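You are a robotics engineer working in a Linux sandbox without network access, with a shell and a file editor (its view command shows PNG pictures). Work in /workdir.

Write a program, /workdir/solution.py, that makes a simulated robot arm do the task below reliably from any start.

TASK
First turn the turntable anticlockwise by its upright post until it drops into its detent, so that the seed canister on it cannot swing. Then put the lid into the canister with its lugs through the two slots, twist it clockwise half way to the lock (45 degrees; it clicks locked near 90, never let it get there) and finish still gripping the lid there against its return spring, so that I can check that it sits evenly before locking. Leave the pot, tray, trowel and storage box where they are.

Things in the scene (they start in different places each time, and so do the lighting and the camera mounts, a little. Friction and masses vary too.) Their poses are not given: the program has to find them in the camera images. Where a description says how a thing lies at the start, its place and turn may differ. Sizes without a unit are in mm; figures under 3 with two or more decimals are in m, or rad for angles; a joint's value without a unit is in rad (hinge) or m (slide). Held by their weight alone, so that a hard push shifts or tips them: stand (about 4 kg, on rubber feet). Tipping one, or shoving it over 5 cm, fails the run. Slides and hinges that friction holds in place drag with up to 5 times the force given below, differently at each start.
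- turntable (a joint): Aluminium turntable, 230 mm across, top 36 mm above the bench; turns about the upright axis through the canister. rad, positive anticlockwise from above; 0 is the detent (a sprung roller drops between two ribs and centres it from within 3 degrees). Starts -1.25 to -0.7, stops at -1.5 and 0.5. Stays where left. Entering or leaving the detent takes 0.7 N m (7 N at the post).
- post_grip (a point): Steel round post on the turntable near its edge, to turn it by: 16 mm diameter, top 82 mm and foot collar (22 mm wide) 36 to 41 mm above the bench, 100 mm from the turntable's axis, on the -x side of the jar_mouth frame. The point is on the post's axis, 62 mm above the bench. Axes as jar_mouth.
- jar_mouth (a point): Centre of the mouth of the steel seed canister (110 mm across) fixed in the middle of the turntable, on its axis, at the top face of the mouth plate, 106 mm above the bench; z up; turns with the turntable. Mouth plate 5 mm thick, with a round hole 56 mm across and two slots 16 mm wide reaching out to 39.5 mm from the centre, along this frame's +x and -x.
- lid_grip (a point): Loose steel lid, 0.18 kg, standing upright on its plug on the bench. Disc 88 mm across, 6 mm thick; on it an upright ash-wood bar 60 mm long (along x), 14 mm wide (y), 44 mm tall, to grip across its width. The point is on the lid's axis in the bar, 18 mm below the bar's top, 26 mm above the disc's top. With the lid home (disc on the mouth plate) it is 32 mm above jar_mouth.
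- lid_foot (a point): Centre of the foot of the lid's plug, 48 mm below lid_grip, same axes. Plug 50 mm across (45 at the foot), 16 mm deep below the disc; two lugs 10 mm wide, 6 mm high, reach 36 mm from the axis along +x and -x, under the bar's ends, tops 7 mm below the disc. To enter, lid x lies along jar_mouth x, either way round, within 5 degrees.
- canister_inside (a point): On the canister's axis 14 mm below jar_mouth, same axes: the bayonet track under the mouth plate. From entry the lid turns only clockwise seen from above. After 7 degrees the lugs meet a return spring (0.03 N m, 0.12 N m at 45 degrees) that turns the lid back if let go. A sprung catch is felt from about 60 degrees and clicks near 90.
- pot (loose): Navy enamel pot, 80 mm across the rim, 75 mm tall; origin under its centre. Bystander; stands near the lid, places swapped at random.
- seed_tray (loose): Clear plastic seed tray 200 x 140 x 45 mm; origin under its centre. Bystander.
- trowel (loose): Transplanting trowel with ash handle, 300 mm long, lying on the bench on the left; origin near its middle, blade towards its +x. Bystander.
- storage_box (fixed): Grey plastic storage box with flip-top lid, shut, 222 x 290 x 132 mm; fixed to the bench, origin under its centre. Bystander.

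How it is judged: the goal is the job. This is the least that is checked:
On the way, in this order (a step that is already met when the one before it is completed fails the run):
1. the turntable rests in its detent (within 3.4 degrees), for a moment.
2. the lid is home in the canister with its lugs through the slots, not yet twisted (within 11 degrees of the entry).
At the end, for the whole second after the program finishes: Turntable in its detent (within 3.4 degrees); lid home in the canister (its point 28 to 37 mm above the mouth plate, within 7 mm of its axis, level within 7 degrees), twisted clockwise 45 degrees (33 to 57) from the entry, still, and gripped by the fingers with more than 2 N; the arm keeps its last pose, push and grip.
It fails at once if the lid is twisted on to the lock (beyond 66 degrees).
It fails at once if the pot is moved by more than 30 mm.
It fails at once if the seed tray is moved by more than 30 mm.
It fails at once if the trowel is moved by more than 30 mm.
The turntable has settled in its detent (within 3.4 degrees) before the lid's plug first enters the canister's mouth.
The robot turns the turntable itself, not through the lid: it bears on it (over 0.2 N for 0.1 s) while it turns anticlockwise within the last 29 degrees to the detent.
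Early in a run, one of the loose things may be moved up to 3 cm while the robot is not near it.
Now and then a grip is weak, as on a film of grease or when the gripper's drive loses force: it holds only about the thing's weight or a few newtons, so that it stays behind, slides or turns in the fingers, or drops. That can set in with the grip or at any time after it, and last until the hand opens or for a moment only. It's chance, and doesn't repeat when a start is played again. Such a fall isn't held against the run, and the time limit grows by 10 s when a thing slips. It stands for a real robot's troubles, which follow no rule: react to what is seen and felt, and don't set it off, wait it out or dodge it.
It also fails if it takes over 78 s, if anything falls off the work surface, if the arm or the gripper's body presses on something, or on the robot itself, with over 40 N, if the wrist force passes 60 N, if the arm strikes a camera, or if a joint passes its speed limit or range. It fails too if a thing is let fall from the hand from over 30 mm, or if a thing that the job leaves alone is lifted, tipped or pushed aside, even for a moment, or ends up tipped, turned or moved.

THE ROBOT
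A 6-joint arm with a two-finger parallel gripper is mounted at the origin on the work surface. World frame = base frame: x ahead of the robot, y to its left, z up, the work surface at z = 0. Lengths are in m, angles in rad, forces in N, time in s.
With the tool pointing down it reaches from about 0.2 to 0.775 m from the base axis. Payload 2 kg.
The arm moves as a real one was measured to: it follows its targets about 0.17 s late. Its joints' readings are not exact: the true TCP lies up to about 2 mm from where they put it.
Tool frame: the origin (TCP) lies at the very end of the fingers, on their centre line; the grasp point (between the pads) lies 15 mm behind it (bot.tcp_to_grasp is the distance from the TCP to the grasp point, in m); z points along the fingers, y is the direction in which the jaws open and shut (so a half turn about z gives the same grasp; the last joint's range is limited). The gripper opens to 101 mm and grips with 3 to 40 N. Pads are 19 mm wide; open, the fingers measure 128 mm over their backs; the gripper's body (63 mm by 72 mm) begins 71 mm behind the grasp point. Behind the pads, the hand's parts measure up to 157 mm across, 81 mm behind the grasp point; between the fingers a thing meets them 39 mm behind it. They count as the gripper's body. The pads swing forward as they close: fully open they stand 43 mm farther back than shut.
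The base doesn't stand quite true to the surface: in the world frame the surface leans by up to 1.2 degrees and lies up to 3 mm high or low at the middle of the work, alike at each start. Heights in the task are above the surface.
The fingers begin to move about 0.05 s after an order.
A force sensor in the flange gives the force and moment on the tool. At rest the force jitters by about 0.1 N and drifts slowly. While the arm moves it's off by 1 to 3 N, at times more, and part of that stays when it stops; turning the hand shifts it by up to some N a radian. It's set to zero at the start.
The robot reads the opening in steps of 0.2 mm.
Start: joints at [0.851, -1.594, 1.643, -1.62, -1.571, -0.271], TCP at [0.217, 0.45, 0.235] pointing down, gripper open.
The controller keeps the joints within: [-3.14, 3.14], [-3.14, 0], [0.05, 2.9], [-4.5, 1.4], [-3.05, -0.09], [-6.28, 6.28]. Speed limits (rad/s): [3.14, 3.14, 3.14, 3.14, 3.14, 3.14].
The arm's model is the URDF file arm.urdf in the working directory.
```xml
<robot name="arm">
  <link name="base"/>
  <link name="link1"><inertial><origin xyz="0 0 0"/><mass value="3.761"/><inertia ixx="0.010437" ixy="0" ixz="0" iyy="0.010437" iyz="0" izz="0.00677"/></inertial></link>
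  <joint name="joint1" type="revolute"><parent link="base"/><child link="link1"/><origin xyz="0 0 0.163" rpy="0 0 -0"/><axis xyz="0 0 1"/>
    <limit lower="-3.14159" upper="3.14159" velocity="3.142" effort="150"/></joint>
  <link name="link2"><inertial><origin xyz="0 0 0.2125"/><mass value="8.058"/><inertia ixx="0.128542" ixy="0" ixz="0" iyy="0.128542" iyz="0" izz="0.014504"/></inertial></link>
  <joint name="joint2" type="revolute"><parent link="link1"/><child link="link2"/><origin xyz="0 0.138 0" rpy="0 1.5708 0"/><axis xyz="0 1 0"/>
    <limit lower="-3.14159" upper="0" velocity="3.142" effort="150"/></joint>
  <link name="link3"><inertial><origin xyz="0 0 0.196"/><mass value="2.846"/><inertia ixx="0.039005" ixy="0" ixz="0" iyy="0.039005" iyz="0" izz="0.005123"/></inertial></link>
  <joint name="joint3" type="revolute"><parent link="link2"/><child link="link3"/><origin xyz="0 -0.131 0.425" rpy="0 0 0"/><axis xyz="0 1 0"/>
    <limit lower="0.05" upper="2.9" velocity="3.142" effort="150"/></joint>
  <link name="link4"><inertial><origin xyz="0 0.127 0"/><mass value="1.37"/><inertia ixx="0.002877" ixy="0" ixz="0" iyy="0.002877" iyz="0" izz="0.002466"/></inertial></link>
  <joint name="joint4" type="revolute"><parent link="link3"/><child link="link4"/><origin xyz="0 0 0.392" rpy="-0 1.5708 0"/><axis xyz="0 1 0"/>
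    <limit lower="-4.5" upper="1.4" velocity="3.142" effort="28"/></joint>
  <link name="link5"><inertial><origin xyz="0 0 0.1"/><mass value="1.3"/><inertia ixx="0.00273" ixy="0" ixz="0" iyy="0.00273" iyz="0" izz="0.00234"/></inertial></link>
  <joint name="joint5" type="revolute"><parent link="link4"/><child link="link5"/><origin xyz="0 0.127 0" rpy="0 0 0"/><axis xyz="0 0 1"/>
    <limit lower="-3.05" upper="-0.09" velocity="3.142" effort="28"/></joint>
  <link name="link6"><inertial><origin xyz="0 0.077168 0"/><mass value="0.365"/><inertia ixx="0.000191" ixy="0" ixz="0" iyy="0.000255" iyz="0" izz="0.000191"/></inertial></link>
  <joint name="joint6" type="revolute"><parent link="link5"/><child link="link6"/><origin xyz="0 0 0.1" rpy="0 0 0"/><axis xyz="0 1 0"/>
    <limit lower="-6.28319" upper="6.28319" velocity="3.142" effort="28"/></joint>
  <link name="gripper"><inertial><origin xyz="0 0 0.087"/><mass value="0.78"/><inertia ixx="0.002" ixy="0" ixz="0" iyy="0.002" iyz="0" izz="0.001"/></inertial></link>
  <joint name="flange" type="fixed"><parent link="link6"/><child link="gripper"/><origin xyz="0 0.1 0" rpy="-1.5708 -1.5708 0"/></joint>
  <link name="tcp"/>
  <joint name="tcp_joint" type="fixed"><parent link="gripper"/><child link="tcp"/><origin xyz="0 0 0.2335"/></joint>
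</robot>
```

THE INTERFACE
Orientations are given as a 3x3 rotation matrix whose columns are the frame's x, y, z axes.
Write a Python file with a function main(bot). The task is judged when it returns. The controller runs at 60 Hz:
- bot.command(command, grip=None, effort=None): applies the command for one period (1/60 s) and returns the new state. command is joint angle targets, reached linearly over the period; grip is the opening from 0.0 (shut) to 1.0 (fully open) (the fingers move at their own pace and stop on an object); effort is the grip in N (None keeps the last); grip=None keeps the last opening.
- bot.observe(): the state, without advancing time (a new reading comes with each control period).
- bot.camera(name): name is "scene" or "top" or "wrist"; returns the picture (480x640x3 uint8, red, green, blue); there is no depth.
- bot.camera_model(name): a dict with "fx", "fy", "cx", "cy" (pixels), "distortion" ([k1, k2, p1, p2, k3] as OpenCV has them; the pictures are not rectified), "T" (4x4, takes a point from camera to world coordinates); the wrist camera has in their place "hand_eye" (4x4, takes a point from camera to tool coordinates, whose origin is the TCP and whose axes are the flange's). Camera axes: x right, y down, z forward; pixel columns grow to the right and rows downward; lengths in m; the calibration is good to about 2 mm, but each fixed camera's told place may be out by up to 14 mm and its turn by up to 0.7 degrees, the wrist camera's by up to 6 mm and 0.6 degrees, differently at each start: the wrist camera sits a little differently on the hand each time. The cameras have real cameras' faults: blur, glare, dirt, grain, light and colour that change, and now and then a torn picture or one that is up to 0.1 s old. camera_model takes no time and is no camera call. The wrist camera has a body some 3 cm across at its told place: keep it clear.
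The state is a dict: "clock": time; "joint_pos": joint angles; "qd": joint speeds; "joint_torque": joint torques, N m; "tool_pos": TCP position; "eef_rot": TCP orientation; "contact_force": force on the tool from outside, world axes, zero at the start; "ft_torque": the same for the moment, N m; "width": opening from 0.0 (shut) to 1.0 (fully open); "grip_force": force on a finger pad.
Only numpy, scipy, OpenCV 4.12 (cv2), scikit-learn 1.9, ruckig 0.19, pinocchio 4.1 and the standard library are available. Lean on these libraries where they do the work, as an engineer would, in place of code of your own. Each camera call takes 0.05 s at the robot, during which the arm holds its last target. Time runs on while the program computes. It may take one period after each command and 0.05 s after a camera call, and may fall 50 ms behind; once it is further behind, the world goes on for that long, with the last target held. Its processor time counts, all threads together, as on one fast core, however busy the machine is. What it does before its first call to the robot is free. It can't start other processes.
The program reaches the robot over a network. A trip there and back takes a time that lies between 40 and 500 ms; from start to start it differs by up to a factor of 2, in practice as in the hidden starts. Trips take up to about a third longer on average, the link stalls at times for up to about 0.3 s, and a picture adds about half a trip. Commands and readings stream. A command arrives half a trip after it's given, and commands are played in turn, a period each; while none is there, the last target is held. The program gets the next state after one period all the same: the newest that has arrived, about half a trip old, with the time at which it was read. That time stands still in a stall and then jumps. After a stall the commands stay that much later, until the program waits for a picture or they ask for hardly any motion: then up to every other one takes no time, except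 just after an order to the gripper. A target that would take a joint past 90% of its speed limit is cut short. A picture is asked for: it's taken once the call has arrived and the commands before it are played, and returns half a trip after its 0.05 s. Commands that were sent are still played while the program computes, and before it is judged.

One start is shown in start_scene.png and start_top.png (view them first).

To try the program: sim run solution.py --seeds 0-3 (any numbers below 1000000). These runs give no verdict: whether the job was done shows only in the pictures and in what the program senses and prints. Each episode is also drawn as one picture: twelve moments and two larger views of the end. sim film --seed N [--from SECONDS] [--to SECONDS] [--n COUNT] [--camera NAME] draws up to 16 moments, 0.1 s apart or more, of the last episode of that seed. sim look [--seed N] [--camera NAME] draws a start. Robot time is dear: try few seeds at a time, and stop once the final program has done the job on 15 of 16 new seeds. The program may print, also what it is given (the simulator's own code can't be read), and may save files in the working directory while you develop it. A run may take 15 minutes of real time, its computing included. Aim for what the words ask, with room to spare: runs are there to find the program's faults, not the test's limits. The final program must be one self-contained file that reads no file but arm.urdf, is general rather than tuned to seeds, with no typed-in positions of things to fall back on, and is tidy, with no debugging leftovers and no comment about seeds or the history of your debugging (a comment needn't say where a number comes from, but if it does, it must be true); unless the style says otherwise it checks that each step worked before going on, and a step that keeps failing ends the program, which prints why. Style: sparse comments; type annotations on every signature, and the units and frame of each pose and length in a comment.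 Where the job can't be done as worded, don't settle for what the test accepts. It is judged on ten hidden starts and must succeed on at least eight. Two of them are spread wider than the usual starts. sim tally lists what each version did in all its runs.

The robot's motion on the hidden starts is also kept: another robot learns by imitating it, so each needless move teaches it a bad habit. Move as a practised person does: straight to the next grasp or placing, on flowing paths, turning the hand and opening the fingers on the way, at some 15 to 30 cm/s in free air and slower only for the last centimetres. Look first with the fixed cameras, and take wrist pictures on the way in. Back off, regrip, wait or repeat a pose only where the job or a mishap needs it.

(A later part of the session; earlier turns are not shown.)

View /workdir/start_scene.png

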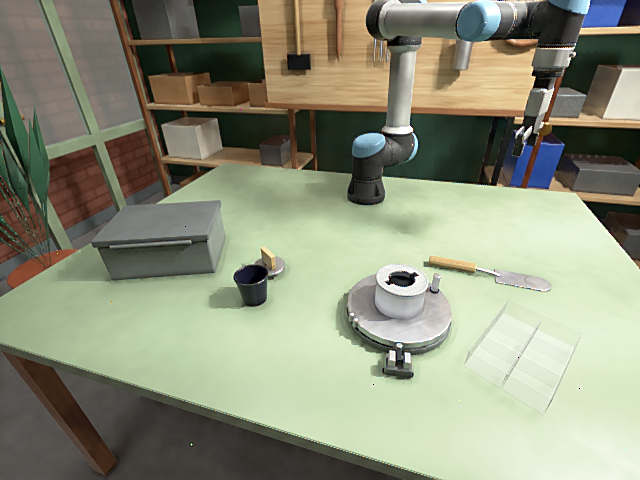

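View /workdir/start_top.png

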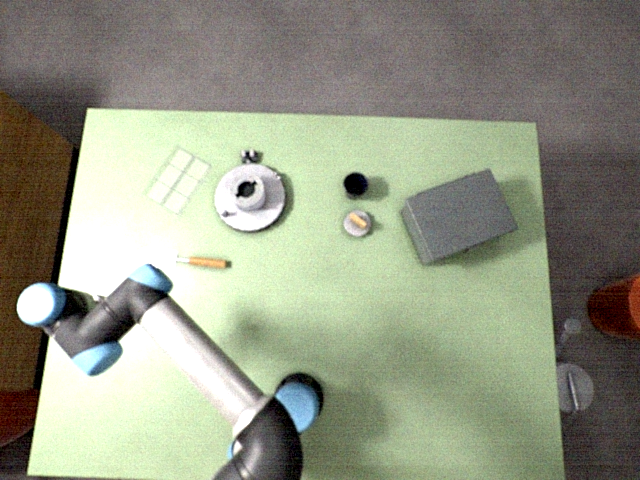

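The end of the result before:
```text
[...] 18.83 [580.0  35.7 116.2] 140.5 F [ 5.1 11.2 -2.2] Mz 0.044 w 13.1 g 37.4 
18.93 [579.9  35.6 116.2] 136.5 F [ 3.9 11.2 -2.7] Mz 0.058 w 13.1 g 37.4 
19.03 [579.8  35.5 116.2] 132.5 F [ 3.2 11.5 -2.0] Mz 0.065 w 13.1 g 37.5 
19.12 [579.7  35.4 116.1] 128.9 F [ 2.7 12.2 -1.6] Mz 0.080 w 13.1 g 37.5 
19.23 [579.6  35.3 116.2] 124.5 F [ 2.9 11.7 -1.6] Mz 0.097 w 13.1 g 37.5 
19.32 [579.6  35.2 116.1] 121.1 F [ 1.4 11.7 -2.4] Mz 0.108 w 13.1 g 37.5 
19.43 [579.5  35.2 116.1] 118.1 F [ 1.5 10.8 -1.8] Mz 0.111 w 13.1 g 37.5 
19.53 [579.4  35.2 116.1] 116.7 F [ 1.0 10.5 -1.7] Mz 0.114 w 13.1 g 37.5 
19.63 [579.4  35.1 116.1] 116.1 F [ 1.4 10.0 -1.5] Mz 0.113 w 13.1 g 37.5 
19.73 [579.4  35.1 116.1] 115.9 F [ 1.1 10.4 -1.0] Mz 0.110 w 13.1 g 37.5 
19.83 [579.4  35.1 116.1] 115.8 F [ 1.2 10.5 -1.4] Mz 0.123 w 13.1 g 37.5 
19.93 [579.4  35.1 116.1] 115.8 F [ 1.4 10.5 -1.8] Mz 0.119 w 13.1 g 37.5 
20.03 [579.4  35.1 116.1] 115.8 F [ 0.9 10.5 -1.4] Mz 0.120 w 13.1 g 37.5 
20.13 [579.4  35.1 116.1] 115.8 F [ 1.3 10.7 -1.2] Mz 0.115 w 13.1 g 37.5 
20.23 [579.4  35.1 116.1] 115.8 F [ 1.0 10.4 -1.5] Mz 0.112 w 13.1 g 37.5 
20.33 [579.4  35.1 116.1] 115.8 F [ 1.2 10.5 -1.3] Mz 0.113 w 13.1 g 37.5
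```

View /workdir/pics/film_13_0.png

```bash
cd /workdir; cat > dev/replay.py <<'E'
import sys,pickle;sys.path.insert(0,'.')
import numpy as np,cv2
L=[]
for k in sys.argv[1:]:
    d=pickle.load(open(f'dev/r_{k}.pkl','rb'))
    W=[p for p in d['pics'] if p[0]=='wrist'][1:]
    for n,im,s in W:
        im=im.copy()
        for t,px,seen in d.get('fits',[]):
            if t==s['clock']:
                for p in px[seen]: cv2.circle(im,tuple(np.round(p*16).astype(int)),14,(255,0,0),-1,cv2.LINE_AA,4)
        cv2.putText(im,f"{k} {s['clock']:.1f}",(5,20),0,.6,(255,255,0),2);L.append(im[:380])
while len(L)%3:L.append(L[0]*0)
cv2.imwrite('dev/v.png',np.vstack([np.hstack(L[i:i+3]) for i in range(0,len(L),3)])[...,::-1])
E
python3 dev/replay.py 0
```

View /workdir/dev/v.png

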